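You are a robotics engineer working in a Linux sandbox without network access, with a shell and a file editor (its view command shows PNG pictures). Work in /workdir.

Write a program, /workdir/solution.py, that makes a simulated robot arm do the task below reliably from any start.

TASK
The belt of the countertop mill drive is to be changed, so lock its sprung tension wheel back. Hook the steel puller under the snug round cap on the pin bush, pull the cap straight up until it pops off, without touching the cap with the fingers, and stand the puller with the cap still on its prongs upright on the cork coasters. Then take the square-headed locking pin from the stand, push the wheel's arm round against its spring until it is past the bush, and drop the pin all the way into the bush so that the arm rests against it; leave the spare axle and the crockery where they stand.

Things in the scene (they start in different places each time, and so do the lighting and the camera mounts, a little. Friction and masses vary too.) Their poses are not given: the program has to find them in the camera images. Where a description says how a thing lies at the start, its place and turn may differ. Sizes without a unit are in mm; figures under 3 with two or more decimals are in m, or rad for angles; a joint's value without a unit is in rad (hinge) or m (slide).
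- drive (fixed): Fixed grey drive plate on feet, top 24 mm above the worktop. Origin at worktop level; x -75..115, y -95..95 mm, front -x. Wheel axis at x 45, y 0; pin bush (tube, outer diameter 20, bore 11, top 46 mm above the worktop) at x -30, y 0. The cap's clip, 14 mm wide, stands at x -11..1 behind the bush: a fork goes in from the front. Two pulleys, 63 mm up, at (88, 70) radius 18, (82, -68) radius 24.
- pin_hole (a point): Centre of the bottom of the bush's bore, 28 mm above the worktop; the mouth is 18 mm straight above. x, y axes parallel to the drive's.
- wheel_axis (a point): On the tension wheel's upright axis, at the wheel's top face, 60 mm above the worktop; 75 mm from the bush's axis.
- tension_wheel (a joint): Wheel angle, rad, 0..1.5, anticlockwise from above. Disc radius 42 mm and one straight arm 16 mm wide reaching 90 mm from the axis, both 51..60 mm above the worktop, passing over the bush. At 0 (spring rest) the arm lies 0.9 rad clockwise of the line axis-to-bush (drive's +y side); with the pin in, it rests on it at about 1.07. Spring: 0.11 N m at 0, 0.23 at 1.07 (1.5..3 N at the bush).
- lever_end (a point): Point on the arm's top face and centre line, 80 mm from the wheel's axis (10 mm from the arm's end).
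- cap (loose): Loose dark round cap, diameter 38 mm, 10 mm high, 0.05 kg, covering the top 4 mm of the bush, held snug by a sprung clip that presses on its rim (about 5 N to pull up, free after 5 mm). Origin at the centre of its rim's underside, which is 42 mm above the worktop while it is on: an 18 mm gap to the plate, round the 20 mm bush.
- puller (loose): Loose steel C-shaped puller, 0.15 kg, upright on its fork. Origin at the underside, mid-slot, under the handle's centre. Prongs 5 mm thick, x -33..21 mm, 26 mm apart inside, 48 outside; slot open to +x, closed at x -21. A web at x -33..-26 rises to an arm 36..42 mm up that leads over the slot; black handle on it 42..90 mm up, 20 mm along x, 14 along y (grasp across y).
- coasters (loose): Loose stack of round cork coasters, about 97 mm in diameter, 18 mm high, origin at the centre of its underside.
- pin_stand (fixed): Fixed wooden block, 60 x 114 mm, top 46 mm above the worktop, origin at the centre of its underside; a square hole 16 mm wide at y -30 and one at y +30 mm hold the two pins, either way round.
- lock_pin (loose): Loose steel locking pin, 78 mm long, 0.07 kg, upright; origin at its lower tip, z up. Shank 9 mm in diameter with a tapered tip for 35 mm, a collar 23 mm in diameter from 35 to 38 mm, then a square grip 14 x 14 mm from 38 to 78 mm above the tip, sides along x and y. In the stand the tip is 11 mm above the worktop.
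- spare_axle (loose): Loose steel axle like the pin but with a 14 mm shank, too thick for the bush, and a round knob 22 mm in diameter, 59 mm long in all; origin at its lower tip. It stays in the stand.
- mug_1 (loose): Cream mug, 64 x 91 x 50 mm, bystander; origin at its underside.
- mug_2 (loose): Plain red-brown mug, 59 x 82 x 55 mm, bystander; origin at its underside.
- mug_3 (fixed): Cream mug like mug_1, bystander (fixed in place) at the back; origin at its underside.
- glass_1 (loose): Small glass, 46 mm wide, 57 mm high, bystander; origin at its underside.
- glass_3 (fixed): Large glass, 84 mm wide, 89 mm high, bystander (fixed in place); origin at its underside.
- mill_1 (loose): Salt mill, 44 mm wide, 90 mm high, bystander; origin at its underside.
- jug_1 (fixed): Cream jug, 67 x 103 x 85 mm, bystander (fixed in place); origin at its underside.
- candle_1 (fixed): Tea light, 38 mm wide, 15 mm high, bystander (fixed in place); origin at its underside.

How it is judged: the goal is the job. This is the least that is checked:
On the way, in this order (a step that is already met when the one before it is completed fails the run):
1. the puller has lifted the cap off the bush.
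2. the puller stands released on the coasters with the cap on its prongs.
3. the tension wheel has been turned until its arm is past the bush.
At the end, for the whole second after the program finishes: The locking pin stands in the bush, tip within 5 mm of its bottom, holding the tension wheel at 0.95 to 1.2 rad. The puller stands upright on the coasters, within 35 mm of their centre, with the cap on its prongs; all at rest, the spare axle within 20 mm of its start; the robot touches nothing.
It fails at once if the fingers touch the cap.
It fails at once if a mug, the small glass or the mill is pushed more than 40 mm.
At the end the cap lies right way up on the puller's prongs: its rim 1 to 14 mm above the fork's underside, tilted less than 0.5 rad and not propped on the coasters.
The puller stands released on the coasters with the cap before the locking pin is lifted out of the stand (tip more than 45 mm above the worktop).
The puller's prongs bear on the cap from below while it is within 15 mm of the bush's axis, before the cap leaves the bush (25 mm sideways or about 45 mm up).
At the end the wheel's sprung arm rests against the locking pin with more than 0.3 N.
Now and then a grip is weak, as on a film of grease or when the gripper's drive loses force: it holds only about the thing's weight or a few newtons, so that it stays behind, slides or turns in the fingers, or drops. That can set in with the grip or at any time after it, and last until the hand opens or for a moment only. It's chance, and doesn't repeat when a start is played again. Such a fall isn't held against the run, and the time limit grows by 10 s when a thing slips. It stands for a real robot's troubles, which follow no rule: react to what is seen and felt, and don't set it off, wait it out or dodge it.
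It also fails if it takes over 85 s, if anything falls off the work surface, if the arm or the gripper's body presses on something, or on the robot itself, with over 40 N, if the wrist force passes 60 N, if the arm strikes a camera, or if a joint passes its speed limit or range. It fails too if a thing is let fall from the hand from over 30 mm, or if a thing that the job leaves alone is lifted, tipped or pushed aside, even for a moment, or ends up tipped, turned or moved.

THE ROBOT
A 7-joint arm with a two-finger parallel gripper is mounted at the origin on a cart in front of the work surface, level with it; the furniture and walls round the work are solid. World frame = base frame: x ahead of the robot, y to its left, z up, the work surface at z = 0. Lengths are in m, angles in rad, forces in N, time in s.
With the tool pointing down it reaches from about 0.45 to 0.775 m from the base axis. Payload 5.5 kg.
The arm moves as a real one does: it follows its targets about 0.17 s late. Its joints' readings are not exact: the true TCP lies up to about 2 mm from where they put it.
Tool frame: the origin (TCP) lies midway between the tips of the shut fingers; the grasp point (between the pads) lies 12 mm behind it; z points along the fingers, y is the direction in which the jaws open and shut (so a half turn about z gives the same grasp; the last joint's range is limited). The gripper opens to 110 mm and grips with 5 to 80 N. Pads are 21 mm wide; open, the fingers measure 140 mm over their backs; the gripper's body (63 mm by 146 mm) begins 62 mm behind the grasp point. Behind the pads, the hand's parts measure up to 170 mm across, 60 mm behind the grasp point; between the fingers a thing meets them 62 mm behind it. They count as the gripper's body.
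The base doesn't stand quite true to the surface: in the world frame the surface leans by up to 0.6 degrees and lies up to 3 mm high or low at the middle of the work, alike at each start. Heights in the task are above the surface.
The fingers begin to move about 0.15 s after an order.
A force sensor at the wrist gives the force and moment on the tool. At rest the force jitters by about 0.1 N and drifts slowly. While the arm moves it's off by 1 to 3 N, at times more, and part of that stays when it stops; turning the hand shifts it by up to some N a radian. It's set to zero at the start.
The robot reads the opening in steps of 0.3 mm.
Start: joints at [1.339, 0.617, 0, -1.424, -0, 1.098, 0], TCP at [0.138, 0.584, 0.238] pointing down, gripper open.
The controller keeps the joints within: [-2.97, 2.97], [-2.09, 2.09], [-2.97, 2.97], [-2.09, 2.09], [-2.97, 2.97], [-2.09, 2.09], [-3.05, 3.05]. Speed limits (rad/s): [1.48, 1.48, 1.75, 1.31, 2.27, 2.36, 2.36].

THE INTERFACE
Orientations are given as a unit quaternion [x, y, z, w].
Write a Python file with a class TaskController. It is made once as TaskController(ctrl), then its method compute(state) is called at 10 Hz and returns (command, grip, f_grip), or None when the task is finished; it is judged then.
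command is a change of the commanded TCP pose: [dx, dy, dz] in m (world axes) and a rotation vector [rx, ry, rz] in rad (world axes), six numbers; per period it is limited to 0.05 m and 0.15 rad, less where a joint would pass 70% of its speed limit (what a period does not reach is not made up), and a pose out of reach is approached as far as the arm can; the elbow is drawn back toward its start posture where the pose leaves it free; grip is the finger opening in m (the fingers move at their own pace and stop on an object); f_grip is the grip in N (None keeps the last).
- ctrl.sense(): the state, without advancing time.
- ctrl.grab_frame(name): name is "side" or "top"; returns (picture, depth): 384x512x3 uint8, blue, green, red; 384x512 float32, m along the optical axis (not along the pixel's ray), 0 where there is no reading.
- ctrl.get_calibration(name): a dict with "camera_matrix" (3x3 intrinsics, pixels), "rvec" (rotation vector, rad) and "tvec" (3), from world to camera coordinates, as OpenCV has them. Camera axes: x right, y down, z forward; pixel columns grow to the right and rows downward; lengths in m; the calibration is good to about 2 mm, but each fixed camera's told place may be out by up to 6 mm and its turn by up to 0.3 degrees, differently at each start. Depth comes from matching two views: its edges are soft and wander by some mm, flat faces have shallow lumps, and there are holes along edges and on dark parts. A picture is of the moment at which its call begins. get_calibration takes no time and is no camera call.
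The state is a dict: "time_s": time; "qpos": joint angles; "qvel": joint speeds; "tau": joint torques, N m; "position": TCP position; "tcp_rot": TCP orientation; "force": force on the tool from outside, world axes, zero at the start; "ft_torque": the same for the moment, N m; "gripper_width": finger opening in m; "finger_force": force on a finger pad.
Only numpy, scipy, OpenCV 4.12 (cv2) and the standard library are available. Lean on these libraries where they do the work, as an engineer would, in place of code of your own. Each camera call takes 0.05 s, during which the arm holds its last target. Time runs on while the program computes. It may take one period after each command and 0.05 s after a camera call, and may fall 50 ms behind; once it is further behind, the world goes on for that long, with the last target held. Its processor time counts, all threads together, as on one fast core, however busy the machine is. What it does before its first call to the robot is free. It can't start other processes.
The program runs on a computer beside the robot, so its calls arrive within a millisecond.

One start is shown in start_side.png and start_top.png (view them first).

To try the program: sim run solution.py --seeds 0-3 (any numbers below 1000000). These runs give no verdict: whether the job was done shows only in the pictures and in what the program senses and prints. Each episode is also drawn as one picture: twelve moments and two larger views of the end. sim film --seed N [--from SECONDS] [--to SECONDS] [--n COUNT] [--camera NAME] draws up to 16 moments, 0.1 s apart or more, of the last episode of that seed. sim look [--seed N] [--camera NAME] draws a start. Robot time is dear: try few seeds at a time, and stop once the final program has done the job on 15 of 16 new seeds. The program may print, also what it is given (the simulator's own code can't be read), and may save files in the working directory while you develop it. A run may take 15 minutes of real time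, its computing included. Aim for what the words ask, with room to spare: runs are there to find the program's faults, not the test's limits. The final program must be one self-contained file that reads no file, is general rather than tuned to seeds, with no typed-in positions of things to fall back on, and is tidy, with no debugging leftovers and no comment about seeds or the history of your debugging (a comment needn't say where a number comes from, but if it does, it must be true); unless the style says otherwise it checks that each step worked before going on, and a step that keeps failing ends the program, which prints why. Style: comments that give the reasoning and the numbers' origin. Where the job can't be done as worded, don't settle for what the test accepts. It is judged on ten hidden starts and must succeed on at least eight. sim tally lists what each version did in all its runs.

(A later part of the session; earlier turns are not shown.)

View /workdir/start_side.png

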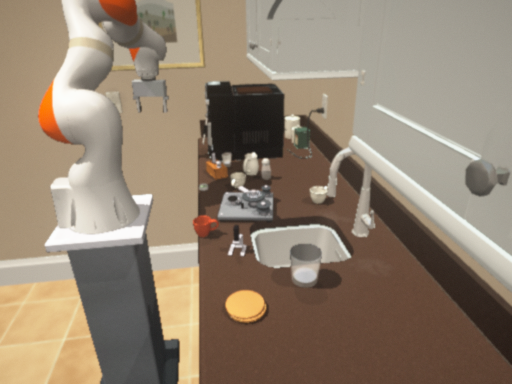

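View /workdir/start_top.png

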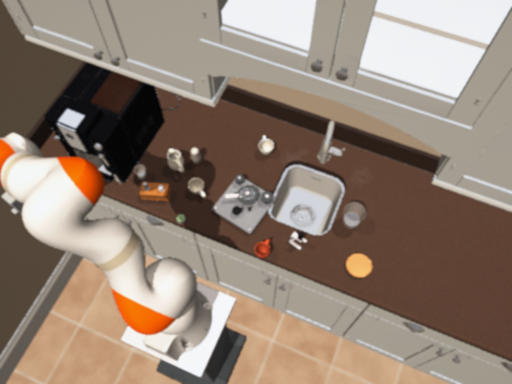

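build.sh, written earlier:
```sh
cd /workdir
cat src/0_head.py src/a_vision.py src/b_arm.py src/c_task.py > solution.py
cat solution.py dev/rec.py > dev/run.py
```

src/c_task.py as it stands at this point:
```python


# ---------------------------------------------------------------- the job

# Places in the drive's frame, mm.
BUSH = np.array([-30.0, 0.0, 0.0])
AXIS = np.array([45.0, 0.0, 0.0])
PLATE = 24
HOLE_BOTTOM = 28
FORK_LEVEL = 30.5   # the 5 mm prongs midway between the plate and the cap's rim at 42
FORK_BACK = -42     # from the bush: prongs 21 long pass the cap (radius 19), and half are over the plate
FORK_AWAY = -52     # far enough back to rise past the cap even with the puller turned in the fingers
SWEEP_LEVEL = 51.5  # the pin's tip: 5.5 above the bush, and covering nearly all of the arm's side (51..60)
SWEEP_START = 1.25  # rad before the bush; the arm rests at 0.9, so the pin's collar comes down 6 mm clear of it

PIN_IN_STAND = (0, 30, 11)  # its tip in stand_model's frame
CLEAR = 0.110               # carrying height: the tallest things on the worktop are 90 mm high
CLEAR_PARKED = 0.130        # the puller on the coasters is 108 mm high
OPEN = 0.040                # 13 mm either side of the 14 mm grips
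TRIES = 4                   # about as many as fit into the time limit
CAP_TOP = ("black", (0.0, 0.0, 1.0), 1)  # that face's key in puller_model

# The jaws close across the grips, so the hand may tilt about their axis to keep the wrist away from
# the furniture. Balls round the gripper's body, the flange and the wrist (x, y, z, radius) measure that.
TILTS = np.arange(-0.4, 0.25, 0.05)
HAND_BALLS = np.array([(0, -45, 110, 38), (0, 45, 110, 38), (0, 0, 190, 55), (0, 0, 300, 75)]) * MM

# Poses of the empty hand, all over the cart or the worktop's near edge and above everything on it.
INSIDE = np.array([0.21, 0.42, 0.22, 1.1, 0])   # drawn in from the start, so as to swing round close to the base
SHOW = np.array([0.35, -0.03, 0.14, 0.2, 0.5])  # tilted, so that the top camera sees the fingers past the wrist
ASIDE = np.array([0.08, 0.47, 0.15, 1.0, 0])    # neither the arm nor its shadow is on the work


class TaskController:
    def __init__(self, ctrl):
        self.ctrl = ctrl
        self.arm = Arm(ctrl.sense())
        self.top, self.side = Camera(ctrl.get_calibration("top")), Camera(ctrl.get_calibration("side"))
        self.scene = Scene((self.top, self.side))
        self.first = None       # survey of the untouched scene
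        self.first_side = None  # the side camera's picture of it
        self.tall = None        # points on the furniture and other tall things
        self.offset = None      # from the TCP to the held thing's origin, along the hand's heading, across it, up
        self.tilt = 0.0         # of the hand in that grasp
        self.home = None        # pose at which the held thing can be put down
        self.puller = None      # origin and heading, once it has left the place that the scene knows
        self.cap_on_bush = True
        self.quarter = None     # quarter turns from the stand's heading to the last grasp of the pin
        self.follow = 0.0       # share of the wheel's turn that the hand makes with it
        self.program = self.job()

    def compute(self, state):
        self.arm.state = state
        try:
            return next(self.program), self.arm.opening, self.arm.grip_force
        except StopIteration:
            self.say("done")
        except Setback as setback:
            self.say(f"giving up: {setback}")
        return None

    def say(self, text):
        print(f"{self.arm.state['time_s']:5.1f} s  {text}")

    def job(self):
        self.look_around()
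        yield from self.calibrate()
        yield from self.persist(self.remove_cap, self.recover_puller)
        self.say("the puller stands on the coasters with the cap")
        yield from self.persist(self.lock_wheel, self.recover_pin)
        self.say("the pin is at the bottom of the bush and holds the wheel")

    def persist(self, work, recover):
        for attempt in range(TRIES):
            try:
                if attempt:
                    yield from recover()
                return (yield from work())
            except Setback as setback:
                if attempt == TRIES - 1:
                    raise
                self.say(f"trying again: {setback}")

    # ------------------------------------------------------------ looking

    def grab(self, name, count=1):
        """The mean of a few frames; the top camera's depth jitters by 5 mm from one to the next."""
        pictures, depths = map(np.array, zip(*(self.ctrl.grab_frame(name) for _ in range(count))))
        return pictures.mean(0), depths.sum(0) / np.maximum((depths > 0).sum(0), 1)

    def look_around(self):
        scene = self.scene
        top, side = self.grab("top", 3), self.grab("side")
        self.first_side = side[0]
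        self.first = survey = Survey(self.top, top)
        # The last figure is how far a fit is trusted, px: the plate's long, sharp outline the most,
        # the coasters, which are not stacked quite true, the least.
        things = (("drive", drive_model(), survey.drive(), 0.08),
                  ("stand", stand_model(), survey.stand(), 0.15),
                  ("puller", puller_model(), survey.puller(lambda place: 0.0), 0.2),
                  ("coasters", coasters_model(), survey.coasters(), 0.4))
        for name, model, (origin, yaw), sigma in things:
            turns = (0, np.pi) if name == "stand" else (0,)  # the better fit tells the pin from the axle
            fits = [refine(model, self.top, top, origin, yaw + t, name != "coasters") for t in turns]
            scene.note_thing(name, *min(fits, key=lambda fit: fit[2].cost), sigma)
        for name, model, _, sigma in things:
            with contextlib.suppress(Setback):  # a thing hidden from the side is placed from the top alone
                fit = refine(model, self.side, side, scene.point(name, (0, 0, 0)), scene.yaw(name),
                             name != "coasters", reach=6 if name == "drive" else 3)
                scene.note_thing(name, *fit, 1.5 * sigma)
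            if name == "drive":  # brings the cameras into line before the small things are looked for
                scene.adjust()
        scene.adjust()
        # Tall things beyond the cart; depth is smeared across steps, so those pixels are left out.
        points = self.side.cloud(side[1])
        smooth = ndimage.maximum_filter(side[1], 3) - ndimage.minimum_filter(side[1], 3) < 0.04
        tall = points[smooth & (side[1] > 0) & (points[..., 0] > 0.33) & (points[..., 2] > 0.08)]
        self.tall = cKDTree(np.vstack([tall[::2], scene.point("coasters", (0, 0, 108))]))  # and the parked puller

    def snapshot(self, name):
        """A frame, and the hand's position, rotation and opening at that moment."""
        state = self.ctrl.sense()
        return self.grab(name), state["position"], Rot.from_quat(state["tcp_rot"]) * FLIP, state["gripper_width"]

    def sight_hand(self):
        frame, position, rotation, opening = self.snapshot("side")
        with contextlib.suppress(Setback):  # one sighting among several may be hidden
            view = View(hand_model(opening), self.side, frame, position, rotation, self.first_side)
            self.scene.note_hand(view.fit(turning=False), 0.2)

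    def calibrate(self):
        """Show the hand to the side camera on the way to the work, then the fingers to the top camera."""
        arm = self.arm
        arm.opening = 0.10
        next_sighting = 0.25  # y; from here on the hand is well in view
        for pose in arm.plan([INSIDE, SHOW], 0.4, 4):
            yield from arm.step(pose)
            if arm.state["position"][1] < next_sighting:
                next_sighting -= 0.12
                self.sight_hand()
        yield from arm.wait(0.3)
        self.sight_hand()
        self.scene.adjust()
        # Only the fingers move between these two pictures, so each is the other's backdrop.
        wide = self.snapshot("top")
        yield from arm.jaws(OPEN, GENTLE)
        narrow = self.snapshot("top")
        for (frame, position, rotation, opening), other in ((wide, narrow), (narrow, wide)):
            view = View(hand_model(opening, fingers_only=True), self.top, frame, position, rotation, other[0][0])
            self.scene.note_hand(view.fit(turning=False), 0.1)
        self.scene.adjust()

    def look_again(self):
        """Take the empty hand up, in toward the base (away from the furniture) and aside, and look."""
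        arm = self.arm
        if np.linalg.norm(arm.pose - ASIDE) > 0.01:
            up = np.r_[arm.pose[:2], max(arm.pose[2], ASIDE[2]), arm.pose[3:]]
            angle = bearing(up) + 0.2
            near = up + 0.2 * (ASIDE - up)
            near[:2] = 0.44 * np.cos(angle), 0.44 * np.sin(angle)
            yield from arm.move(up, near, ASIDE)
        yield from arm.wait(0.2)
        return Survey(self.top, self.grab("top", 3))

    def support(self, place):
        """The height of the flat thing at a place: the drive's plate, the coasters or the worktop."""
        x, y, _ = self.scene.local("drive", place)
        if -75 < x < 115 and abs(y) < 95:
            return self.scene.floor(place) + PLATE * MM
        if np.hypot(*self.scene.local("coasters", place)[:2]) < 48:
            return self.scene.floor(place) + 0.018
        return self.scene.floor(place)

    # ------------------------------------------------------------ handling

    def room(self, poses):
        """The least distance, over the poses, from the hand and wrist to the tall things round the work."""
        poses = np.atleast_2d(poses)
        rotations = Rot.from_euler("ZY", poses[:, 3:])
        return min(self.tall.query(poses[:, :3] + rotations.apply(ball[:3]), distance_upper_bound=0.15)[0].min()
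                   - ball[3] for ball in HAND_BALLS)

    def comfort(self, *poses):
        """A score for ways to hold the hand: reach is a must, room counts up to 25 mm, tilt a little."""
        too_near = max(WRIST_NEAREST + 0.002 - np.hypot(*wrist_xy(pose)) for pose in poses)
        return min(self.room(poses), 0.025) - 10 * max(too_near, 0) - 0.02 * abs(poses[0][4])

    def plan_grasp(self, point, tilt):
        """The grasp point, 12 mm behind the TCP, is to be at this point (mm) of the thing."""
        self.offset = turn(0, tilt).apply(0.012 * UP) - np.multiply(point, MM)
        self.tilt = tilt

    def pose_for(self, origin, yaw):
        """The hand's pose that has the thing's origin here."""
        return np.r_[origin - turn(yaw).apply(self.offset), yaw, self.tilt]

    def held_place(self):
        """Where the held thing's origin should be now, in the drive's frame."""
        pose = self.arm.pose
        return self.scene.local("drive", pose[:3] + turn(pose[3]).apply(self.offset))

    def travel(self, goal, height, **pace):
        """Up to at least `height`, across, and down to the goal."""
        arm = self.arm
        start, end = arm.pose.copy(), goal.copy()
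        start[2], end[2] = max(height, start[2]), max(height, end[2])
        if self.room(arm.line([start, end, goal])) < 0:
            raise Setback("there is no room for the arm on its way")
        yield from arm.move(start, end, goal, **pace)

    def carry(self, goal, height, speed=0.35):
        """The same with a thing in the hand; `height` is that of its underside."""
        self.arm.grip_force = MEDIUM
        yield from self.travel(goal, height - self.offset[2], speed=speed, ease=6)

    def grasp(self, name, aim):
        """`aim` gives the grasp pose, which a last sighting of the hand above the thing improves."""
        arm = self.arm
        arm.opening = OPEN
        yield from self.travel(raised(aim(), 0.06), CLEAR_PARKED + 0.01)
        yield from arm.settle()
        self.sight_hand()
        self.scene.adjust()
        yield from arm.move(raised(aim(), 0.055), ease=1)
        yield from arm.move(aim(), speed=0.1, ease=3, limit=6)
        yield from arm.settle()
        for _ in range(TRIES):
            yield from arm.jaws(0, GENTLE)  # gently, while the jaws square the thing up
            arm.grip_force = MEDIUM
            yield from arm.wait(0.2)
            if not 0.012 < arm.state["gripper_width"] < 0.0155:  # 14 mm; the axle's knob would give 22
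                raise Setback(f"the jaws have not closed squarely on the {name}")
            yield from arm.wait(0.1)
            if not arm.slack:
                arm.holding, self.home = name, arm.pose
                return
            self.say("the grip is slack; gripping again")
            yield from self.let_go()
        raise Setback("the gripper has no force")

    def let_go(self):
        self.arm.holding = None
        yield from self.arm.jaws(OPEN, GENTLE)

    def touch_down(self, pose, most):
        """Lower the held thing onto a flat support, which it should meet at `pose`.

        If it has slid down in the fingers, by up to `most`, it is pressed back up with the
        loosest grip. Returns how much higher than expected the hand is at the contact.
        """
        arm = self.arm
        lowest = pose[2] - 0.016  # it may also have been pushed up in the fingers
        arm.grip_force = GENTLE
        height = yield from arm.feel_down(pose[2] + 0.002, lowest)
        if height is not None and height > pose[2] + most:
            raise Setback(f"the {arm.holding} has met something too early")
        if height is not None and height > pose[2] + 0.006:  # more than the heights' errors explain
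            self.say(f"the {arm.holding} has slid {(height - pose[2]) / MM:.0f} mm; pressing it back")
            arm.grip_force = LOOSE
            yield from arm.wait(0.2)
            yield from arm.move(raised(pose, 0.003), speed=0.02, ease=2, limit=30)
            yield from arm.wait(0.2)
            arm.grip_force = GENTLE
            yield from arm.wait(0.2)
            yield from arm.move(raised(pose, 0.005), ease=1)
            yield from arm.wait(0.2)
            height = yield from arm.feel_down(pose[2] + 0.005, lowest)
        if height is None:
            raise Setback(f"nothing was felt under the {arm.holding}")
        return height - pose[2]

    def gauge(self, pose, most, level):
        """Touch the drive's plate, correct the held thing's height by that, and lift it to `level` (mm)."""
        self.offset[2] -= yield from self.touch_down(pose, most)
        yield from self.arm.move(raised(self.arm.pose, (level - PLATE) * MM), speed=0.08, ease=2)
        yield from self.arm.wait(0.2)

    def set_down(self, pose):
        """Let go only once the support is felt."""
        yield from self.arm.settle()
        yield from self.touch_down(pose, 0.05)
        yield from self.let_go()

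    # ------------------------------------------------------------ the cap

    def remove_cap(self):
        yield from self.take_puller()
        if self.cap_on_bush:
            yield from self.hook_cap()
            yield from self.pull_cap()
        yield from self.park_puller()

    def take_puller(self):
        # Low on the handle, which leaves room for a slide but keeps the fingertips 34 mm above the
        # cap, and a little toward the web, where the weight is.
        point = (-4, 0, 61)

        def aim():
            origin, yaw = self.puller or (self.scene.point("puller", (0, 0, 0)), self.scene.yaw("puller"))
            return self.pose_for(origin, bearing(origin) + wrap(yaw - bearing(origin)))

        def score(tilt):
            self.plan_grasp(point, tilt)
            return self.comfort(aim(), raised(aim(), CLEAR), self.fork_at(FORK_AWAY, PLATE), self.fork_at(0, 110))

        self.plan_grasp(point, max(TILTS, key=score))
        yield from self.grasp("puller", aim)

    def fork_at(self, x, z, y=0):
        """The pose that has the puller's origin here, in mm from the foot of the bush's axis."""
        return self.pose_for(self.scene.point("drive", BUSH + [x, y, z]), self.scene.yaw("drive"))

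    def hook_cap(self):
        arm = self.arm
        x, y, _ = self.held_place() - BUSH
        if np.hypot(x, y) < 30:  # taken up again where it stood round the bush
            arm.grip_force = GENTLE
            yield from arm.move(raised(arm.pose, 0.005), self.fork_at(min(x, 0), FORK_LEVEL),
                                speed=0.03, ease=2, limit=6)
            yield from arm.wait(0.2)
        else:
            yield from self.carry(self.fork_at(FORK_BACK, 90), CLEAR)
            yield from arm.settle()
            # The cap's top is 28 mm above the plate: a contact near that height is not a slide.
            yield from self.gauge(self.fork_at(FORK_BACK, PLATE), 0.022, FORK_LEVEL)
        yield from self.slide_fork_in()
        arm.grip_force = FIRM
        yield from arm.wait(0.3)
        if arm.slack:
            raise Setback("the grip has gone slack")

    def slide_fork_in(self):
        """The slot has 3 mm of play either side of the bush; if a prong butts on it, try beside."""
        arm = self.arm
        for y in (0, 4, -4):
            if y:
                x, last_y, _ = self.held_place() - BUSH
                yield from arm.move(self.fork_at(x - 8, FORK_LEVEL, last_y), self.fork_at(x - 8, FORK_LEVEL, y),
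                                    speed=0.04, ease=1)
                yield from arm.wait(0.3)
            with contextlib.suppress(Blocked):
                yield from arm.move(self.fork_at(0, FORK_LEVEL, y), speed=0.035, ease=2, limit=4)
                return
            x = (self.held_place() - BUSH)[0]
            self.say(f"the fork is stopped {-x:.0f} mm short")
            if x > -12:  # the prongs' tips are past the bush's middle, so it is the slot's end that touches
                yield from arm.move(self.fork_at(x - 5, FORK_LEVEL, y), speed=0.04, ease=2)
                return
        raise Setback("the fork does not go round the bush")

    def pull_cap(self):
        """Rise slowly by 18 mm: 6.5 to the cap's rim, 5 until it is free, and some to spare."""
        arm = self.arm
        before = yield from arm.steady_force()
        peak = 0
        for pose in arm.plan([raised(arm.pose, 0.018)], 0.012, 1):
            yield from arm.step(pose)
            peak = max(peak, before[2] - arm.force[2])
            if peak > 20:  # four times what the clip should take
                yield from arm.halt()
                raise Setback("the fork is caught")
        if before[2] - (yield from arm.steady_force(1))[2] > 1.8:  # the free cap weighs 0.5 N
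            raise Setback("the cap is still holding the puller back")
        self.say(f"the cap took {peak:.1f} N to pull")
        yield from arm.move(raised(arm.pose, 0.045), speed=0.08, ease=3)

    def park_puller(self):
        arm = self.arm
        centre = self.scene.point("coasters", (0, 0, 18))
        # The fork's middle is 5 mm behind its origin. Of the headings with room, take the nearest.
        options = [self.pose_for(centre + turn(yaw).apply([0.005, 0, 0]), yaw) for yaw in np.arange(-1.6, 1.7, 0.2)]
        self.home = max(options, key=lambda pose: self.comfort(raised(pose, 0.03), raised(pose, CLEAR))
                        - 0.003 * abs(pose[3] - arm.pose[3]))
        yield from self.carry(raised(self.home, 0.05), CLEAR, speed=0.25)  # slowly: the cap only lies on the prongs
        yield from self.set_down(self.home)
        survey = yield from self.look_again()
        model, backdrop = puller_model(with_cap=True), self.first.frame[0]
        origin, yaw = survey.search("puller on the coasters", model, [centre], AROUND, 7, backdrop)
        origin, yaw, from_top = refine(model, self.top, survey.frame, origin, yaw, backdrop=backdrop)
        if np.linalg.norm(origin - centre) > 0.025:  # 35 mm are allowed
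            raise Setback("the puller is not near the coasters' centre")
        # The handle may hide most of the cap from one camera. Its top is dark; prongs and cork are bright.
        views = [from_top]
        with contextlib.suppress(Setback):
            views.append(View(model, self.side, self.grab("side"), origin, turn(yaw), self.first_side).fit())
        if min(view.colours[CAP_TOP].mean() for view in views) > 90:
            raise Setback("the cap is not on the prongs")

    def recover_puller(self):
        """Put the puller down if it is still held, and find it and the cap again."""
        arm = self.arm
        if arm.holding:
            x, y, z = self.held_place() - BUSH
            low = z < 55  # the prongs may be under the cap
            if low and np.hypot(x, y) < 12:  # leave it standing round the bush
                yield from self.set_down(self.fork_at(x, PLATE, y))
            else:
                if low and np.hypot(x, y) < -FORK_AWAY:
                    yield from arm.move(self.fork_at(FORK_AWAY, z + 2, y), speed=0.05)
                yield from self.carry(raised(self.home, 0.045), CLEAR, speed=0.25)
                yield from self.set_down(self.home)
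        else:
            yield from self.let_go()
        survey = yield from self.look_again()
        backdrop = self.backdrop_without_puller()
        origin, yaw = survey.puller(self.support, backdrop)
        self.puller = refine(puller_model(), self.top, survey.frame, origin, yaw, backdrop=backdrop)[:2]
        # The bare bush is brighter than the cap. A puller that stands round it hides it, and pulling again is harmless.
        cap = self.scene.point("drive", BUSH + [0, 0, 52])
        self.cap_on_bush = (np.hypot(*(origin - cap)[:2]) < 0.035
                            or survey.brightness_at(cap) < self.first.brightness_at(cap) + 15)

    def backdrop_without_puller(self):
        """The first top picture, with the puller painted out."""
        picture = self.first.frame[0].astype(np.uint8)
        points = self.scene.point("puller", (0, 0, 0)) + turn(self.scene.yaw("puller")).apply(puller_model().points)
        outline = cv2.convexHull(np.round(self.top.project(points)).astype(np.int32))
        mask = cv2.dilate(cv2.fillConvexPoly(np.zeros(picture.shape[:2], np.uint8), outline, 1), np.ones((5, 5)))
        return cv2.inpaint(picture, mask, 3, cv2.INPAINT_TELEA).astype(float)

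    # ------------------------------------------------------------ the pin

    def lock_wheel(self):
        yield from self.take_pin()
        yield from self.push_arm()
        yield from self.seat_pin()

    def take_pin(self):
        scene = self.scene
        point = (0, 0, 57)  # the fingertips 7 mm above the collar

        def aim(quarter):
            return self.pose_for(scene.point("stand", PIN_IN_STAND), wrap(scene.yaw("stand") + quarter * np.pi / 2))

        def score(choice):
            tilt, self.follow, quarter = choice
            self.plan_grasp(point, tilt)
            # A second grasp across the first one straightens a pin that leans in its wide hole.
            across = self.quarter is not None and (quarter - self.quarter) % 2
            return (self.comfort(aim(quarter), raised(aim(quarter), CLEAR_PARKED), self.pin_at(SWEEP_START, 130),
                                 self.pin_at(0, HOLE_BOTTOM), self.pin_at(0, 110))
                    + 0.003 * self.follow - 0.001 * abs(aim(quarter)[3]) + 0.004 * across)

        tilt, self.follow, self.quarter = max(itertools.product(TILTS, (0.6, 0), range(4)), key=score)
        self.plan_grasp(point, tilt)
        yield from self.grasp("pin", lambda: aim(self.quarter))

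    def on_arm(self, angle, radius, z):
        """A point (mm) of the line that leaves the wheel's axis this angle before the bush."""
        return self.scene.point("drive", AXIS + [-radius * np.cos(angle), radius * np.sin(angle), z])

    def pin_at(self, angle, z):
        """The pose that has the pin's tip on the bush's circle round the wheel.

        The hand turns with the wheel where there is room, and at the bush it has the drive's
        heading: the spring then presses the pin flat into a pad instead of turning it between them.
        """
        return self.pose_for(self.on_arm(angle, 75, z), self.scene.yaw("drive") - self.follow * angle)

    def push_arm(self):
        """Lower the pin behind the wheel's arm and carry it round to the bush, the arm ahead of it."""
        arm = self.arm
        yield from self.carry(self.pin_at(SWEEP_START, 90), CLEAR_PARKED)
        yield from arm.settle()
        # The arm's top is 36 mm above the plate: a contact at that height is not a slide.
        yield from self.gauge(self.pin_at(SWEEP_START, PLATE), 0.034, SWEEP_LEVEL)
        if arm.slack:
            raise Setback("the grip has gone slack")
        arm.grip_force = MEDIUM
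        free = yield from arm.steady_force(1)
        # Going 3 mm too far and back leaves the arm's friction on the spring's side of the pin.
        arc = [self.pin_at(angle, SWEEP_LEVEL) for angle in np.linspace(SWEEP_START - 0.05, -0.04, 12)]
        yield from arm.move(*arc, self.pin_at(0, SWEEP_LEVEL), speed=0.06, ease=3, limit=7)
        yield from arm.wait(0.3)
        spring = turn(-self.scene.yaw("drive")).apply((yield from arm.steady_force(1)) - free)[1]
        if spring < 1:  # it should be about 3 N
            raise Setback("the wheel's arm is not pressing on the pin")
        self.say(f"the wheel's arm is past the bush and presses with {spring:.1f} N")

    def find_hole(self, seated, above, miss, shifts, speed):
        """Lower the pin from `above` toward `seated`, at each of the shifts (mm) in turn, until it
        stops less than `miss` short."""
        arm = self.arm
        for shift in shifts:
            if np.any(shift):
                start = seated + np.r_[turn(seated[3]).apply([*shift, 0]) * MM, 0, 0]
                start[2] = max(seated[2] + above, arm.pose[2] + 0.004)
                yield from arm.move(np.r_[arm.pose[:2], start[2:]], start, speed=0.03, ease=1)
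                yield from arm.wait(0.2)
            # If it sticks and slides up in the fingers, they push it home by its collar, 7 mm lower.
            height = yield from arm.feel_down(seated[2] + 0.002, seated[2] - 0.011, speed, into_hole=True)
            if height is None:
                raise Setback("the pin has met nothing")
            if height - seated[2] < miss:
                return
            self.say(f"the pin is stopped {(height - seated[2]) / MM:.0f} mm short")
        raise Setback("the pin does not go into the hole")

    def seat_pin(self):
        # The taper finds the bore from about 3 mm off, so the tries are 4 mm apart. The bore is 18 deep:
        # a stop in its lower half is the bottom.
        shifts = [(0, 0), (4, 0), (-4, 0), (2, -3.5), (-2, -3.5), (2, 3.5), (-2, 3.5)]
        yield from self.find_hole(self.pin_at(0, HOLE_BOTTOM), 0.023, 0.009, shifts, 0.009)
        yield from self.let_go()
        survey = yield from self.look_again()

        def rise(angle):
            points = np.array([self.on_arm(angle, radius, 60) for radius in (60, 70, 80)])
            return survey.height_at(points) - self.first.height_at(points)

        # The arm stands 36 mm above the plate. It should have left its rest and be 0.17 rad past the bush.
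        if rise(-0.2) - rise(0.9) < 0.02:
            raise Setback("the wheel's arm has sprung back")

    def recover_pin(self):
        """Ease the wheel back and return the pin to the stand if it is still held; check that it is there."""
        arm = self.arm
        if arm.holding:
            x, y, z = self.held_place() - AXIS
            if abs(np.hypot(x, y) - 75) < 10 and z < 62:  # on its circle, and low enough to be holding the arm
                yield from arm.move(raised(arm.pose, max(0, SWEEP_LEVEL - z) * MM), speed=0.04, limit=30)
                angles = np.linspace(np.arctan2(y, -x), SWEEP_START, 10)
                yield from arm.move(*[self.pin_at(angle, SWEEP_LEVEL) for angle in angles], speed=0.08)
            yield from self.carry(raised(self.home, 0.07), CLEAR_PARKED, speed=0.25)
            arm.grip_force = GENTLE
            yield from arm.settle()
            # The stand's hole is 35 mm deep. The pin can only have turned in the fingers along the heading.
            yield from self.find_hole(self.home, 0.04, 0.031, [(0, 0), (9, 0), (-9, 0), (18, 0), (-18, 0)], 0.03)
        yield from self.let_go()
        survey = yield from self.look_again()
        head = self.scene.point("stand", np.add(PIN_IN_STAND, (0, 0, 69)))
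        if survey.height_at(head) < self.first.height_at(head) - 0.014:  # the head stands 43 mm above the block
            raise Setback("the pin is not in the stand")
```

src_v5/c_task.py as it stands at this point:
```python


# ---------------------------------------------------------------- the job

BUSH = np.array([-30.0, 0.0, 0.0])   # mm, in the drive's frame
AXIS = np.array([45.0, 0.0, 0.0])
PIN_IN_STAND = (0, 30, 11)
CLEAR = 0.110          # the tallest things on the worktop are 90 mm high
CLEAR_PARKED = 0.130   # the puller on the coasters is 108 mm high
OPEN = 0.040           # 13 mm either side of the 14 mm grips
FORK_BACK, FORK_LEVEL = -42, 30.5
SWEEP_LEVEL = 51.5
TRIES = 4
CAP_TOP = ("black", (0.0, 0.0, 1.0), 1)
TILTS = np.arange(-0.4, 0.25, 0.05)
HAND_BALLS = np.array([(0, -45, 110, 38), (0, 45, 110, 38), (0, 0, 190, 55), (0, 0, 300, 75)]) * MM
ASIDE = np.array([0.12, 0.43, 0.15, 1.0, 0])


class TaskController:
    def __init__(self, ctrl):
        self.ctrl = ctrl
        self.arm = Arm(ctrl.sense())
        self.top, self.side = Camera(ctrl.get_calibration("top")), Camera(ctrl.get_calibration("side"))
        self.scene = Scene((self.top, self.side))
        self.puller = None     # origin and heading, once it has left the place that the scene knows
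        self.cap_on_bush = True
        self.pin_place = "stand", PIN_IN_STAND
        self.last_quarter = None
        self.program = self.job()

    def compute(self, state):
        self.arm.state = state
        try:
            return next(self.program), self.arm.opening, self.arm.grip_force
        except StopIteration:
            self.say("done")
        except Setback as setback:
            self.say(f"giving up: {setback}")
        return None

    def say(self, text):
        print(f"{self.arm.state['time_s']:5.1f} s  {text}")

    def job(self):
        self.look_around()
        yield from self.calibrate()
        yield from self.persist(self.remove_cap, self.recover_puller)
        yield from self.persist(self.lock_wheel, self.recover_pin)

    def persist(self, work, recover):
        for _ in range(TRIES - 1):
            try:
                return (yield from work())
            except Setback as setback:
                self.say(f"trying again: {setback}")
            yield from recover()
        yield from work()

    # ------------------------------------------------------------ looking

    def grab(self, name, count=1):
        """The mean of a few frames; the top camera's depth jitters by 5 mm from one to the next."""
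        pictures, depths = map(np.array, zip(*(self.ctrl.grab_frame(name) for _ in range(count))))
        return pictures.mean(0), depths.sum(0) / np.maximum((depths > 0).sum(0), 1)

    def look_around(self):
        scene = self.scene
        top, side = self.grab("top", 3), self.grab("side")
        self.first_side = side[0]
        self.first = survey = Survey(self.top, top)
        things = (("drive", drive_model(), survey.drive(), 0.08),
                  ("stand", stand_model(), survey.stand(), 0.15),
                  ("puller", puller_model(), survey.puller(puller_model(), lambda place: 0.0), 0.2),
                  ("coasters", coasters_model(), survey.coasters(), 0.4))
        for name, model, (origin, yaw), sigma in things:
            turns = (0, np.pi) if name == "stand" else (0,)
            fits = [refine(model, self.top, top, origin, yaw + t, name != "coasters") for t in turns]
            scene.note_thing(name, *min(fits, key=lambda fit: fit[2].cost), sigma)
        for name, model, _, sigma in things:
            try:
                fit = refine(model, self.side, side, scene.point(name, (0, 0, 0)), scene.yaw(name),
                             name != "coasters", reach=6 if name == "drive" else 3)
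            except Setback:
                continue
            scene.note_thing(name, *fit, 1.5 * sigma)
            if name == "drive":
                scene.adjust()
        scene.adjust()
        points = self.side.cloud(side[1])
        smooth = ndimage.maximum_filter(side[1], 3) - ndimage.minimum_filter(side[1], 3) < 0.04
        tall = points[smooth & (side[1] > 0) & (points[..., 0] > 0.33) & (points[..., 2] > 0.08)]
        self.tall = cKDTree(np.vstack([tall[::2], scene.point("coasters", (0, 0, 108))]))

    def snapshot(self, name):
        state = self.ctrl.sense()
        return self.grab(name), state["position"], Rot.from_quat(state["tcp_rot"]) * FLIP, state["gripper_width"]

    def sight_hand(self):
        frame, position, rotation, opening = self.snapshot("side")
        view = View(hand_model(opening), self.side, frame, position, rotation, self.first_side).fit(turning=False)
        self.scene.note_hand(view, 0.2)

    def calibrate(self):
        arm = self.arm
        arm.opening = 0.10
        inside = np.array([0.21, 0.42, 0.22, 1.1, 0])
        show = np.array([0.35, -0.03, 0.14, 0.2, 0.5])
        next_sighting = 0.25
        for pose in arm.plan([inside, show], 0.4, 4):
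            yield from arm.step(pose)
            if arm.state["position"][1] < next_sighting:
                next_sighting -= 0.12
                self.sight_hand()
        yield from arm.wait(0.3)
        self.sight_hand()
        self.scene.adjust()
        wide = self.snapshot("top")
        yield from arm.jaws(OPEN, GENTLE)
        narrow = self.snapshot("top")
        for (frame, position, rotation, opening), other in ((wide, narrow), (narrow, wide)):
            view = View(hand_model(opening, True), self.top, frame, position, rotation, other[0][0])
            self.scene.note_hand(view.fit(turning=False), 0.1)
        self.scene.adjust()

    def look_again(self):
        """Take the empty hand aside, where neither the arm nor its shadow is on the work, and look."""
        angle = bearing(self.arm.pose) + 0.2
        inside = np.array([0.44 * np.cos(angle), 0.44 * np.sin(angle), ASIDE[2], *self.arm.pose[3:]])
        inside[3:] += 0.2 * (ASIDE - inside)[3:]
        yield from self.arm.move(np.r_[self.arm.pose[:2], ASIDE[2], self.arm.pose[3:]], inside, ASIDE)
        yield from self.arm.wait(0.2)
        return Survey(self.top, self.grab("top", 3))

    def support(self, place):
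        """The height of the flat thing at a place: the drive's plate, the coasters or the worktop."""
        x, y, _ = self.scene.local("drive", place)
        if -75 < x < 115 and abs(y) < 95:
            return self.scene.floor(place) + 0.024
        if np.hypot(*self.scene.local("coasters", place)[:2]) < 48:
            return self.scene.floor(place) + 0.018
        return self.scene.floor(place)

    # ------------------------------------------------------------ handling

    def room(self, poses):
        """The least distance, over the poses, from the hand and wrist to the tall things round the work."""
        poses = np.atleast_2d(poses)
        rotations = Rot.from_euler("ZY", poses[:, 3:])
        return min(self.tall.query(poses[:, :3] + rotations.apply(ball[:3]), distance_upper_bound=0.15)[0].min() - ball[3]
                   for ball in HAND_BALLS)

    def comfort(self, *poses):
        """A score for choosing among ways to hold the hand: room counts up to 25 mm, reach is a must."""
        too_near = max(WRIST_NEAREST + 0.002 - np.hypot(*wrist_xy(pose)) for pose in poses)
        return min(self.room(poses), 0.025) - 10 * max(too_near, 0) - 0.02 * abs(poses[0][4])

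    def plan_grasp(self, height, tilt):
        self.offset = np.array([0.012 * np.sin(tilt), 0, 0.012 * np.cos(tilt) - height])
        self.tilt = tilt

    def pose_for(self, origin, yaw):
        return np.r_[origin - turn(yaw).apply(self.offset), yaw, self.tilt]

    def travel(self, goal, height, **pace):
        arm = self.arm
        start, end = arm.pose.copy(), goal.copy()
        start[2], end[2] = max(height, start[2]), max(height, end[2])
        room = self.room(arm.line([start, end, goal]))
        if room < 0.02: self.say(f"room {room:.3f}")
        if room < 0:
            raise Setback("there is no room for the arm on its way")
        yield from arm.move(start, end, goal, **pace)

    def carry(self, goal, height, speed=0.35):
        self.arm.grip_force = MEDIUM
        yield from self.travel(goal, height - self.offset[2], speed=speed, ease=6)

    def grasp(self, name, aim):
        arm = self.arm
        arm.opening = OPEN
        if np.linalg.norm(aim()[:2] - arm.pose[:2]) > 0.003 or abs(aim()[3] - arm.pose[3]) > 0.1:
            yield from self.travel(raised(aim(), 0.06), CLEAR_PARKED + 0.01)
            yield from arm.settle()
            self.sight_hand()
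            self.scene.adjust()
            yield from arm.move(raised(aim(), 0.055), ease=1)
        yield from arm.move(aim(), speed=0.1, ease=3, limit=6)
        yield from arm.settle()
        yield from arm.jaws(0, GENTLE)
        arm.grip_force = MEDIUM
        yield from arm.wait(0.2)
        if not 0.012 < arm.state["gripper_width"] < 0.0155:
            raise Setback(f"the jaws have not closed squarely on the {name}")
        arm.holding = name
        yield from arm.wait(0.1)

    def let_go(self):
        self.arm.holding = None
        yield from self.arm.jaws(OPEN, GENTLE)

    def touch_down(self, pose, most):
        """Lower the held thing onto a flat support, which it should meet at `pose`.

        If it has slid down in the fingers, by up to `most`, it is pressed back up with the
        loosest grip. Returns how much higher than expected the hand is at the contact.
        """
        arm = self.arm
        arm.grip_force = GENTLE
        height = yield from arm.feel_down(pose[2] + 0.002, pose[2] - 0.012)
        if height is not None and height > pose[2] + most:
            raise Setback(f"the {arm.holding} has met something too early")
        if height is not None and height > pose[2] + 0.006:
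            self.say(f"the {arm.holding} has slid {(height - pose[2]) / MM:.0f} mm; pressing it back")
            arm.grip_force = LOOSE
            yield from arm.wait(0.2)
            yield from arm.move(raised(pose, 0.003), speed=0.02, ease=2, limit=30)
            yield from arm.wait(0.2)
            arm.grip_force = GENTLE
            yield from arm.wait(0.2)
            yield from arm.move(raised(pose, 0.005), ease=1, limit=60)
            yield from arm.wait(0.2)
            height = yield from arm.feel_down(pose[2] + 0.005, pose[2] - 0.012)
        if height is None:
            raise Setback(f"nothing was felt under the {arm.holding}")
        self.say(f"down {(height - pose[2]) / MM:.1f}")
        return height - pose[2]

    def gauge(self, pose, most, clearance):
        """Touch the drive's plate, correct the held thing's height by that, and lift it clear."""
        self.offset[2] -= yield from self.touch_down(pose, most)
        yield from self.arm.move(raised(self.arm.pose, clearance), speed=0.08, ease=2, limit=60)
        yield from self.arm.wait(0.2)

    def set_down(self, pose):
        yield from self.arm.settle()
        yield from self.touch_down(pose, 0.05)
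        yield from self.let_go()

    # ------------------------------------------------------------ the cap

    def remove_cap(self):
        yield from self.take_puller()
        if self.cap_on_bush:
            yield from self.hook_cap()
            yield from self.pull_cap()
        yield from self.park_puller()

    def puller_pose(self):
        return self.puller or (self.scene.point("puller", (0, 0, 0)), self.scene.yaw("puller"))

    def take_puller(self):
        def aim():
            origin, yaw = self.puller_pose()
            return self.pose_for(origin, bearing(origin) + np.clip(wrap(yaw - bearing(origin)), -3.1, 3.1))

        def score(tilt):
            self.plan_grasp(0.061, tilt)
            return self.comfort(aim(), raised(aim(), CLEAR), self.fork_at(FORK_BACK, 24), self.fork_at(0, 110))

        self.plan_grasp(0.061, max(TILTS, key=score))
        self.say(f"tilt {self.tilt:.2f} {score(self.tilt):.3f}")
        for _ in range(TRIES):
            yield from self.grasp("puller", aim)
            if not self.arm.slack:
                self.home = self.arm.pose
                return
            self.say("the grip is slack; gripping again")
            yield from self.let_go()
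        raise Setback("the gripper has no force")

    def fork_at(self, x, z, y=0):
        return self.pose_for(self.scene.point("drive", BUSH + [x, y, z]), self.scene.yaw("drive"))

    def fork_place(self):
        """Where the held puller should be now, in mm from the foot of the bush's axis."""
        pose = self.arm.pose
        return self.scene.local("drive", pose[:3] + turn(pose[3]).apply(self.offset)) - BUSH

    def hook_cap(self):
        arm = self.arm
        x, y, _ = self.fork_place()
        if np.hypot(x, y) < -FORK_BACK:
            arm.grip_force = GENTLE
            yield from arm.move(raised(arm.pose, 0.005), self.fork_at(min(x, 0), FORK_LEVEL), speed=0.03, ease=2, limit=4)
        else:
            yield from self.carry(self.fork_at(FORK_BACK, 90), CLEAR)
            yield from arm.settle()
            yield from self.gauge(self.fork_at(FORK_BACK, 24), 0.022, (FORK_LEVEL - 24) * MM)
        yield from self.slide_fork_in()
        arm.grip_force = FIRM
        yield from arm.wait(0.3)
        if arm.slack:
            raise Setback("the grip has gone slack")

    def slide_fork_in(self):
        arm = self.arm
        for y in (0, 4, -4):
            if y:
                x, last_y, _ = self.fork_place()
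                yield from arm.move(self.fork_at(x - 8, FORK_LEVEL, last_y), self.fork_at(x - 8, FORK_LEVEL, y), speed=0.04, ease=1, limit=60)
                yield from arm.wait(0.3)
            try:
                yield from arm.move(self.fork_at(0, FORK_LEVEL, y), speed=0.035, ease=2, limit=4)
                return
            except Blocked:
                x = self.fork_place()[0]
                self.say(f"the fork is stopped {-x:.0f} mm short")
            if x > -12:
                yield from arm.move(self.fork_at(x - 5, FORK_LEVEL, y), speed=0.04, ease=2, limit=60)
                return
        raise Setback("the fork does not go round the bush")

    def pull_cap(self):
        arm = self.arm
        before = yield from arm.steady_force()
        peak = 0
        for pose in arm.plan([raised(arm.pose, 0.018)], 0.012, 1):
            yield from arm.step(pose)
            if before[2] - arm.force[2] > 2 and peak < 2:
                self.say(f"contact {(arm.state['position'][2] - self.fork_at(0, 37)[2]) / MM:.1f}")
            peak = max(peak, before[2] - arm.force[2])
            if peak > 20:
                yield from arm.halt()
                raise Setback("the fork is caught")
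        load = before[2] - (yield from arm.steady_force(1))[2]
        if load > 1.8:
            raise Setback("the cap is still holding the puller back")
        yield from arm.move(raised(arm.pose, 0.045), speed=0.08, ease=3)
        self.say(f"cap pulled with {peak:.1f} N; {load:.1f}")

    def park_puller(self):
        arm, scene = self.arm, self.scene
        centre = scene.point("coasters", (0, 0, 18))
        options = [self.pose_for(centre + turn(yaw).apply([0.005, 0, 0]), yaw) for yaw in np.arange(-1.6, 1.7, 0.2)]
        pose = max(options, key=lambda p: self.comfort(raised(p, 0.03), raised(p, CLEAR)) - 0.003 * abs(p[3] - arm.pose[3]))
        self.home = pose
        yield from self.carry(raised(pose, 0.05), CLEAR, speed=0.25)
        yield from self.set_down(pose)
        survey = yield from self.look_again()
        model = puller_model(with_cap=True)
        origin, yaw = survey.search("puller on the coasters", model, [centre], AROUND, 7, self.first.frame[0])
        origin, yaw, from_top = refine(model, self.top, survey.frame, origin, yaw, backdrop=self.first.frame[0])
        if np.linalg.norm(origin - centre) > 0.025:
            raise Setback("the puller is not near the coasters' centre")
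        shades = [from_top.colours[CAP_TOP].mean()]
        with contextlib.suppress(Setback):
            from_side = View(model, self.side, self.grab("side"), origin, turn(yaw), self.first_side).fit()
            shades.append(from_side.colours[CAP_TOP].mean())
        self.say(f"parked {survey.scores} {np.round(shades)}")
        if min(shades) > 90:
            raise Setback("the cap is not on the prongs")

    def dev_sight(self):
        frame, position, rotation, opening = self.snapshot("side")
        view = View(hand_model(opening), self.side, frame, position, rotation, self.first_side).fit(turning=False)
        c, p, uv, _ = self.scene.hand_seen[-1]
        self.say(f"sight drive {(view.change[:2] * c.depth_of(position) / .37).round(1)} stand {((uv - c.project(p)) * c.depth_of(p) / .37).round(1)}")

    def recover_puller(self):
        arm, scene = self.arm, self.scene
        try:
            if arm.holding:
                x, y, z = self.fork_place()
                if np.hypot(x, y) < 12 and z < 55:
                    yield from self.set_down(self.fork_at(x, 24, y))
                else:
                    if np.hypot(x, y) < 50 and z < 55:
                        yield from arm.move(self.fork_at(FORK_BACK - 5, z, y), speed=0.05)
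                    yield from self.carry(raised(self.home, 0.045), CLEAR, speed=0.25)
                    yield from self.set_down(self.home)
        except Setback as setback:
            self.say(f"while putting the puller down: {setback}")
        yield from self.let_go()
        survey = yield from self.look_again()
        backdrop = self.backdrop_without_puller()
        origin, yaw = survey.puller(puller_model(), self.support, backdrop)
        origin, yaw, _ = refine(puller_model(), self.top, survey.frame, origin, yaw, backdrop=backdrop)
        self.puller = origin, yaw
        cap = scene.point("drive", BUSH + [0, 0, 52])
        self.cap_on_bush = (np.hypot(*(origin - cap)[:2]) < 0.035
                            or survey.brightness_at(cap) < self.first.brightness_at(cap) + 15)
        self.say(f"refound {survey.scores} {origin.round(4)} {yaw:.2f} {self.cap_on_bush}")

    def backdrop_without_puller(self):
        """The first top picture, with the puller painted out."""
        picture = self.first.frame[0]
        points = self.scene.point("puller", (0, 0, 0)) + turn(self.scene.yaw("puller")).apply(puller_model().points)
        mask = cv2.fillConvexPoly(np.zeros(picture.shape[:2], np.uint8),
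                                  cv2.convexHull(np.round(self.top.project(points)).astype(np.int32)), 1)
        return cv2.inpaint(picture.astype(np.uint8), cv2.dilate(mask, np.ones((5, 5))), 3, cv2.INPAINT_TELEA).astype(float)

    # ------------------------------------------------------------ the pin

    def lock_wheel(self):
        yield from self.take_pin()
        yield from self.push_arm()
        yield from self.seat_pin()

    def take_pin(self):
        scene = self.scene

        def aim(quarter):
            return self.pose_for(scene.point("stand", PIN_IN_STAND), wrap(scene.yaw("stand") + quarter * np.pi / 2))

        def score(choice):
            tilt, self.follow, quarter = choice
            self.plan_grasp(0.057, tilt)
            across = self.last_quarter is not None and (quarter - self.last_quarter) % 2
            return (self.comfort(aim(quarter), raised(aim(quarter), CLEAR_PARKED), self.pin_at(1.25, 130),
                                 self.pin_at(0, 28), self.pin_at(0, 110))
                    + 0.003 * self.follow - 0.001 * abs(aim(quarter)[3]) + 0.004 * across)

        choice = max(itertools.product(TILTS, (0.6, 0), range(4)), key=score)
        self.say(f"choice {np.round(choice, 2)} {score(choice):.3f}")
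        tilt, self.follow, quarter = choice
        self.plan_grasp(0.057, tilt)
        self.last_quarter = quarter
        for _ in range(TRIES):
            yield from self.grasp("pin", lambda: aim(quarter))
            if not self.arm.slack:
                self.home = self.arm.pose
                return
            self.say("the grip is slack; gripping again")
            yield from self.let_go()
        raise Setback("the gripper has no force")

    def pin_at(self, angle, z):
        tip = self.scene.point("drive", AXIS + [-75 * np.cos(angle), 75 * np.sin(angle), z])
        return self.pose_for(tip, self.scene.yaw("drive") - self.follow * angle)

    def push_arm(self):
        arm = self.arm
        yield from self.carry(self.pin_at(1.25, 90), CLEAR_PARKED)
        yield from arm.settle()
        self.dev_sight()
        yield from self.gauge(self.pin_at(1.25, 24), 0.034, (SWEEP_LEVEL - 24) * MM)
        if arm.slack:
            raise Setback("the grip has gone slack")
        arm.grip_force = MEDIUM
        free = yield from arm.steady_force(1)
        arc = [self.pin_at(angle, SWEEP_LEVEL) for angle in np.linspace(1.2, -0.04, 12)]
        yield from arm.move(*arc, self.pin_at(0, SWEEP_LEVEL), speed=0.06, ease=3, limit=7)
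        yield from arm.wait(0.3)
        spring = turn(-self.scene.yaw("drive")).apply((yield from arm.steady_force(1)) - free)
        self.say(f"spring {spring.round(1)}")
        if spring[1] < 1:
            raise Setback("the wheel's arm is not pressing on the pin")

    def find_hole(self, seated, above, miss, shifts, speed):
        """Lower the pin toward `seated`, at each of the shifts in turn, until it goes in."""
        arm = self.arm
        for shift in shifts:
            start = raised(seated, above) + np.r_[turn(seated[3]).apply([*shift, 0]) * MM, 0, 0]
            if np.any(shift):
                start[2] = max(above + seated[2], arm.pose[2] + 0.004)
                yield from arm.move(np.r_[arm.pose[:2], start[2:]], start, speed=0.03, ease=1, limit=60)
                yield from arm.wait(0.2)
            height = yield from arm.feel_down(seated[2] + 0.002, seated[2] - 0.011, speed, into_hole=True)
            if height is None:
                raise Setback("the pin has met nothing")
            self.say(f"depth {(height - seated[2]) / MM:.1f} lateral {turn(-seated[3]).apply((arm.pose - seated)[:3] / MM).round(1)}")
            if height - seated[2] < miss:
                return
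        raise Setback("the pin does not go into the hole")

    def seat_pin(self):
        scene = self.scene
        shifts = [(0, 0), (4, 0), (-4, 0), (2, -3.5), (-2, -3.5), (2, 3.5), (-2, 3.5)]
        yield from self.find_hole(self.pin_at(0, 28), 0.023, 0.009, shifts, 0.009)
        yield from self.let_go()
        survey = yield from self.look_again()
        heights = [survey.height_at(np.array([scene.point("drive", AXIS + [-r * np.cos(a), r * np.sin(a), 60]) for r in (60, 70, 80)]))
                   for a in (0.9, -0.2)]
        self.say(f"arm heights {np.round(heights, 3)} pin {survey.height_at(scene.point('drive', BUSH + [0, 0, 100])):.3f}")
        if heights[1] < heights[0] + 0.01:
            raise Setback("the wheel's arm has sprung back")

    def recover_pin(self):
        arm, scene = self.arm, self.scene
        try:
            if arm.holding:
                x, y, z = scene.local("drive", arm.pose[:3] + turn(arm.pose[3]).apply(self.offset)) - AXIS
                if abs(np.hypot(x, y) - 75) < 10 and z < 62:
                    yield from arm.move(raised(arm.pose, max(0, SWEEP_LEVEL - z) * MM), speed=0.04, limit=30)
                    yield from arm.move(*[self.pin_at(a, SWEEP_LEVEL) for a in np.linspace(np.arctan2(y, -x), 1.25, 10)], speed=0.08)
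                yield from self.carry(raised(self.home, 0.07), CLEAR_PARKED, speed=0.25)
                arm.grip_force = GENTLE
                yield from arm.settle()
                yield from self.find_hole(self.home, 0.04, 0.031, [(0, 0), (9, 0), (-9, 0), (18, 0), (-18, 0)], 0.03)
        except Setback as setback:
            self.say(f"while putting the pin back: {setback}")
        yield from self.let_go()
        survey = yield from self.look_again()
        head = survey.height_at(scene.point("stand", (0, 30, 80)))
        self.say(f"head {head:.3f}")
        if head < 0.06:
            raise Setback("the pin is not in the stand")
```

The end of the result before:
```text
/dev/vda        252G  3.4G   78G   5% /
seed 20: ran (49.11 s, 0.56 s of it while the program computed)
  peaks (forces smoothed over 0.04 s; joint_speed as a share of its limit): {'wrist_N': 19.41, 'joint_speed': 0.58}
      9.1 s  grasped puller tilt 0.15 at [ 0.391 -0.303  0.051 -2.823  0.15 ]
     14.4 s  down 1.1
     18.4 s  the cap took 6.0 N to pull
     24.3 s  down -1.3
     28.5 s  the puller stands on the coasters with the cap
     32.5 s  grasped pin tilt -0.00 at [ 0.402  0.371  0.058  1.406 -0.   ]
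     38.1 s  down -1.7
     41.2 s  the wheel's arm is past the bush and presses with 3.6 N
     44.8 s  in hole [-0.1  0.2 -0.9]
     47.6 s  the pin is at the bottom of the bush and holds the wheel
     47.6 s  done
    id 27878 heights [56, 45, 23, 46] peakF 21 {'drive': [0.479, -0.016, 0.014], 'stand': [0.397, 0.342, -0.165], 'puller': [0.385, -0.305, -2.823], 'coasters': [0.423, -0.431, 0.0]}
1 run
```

```bash
cd /workdir
python3 - <<'EOF'
p='src/c_task.py'; s=open(p).read()
old=s[s.index("        # Going 3 mm too far"):s.index("        yield from arm.wait(0.3)\n        spring")]
s=s.replace(old,'''        # 0.09 rad beyond the bush's axis, the pin has the arm's edge 1 mm past the whole bush.
        arc = [self.pin_at(angle, SWEEP_LEVEL) for angle in np.linspace(SWEEP_START - 0.05, -0.09, 12)]
        yield from arm.move(*arc, speed=0.06, ease=3, limit=7)
        yield from arm.wait(0.1)
        yield from arm.move(self.pin_at(0, SWEEP_LEVEL), speed=0.04, ease=2, limit=7)
''')
s=s.replace('''the plate's long, sharp outline the most,
        # the coasters, which are not stacked quite true, the least.''','''the plate's long, sharp outline the most,
        # the roughly known coasters the least.''')
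s=s.replace("The stand's hole is 35 mm deep. The pin can","The pin goes 35 mm into the stand. It can")
s=s.replace("The taper finds the bore from about 3 mm off","The taper finds the bore from a few mm off")
s=s.replace("prongs 21 long pass the cap (radius 19), and half are over the plate","the prongs' tips (at 21) pass the cap (radius 19) but are over the plate")
open(p,'w').write(s)
EOF
sh dev/build.sh
cat > dev/injA.py <<'EOF'
_B2 = TaskController
class TaskController(_B2):
    n1 = n2 = 0
    def slide_fork_in(s):
        yield from super().slide_fork_in()
        s.n1 += 1
        if s.n1 == 1: raise Setback('INJECTED slack round bush')
    def take_pin(s):
        yield from super().take_pin()
        s.n2 += 1
        if s.n2 == 1:
            s.say('INJECT pin stays'); a = s.arm; a.holding = None
            yield from a.jaws(0.02, 12); yield from a.move(raised(a.pose, 0.05)); a.holding = 'pin'; a.opening = 0
EOF
cat > dev/injB.py <<'EOF'
_B2 = TaskController
class TaskController(_B2):
    n1 = n2 = 0
    def twist(s, point, d):
        a = s.arm; origin = a.pose[:3] + turn(a.pose[3]).apply(s.offset)
        s.plan_grasp(point, s.tilt + d); s.home = s.pose_for(origin, a.pose[3]); s.say('INJECT turn')
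    def take_puller(s):
        yield from super().take_puller()
        s.n1 += 1
        if s.n1 == 1: s.twist((-4, 0, 61), -0.25)
    def take_pin(s):
        yield from super().take_pin()
        s.n2 += 1
        if s.n2 == 1: s.twist((0, 0, 57), 0.1)
EOF
cat > dev/injC.py <<'EOF'
_B2 = TaskController
class TaskController(_B2):
    def __init__(s, c):
        super().__init__(c); s.cap_on_bush = False
    def fork_at(s, x, z, y=0): return super().fork_at(x, z, y + 5.5)
EOF
for k in A B C; do cat dev/run.py dev/inj$k.py > dev/run$k.py; done
sim run dev/runA.py --seeds 23 | cut -c1-260 | grep -v -e printed -e drawn
sim run dev/runB.py --seeds 24 | cut -c1-260 | grep -v -e printed -e drawn
sim run dev/runC.py --seeds 25 | cut -c1-260 | grep -v -e printed
```

```text
seed 23: ran (68.14 s, 0.59 s of it while the program computed)
  peaks (forces smoothed over 0.04 s; joint_speed as a share of its limit): {'wrist_N': 24.61, 'joint_speed': 0.61}
      8.3 s  grasped puller tilt 0.05 at [ 0.451 -0.552  0.049 -0.327  0.05 ]
     13.3 s  down 2.0
     15.1 s  trying again: INJECTED slack round bush
     16.6 s  down -0.3
     19.4 s  refound [ 0.466 -0.006  0.025] -0.17 cap_on True
     24.1 s  grasped puller tilt 0.05 at [ 0.462 -0.005  0.074 -0.172  0.05 ]
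     27.1 s  the cap took 5.7 N to pull
     31.9 s  down 1.9
     34.1 s  the puller stands on the coasters with the cap
     40.1 s  grasped pin tilt -0.00 at [ 0.459 -0.382  0.056 -0.119 -0.   ]
     40.1 s  INJECT pin stays
     41.0 s  **** weak 0.0 w 20.0 z 101
     41.4 s  trying again: the pin has slipped out of the fingers
     51.4 s  grasped pin tilt -0.00 at [ 0.459 -0.382  0.056  1.452 -0.   ]
     56.8 s  down 2.0
     60.3 s  the wheel's arm is past the bush and presses with 3.2 N
     63.8 s  in hole [ 0.1  0.2 -0.5]
     66.6 s  the pin is at the bottom of the bush and holds the wheel
     66.6 s  done
    id 29858 heights [73, 75, 59, 49, 23, 53] peakF 25 {'drive': [0.495, -0.013, -0.236], 'stand': [0.455, -0.412, -0.119], 'puller': [0.455, -0.553, -0.327], 'coasters': [0.38, 0.296, 0.0]}
1 run
seed 24: stopped at 13.14 s: the force at the wrist passed 60 N (13.14 s, 0.49 s of it while the program computed)
  peaks (forces smoothed over 0.04 s; joint_speed as a share of its limit): {'wrist_N': 63.46, 'joint_speed': 0.64}
      8.4 s  grasped puller tilt 0.10 at [ 0.427  0.331  0.05  -1.544  0.1  ]
      8.4 s  INJECT turn
     12.2 s  trying again: the puller has met something too early
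1 run
seed 25: ran (68.5 s, 0.55 s of it while the program computed)
  peaks (forces smoothed over 0.04 s; joint_speed as a share of its limit): {'wrist_N': 20.48, 'joint_speed': 0.62}
      7.7 s  grasped puller tilt 0.15 at [0.389 0.261 0.052 0.321 0.15 ]
     14.6 s  down -2.1
     19.0 s  trying again: the cap is not on the prongs
     19.8 s  refound [ 0.457 -0.458  0.019] 0.38 cap_on True
     25.9 s  grasped puller tilt 0.15 at [ 0.452 -0.46   0.068  0.382  0.15 ]
     30.5 s  down 0.8
     31.7 s  the fork is stopped 27 mm short
     32.8 s  the fork is stopped 28 mm short
     37.1 s  the cap took 4.8 N to pull
     42.5 s  down 0.8
     46.9 s  the puller stands on the coasters with the cap
     52.5 s  grasped pin tilt -0.00 at [ 0.427 -0.28   0.057  0.146 -0.   ]
     57.1 s  down 0.8
     60.6 s  the wheel's arm is past the bush and presses with 2.8 N
     64.1 s  in hole [ 0.   0.2 -0.5]
     67.0 s  the pin is at the bottom of the bush and holds the wheel
     67.0 s  done
    id 28230 heights [52, 37, 25, 52] peakF 22 {'drive': [0.469, -0.052, -0.074], 'stand': [0.432, -0.31, 0.146], 'puller': [0.394, 0.263, 0.321], 'coasters': [0.451, -0.461, 0.0]}
seed 25 drawn, picture: /workdir/pics/film_51_25.png
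1 run
```

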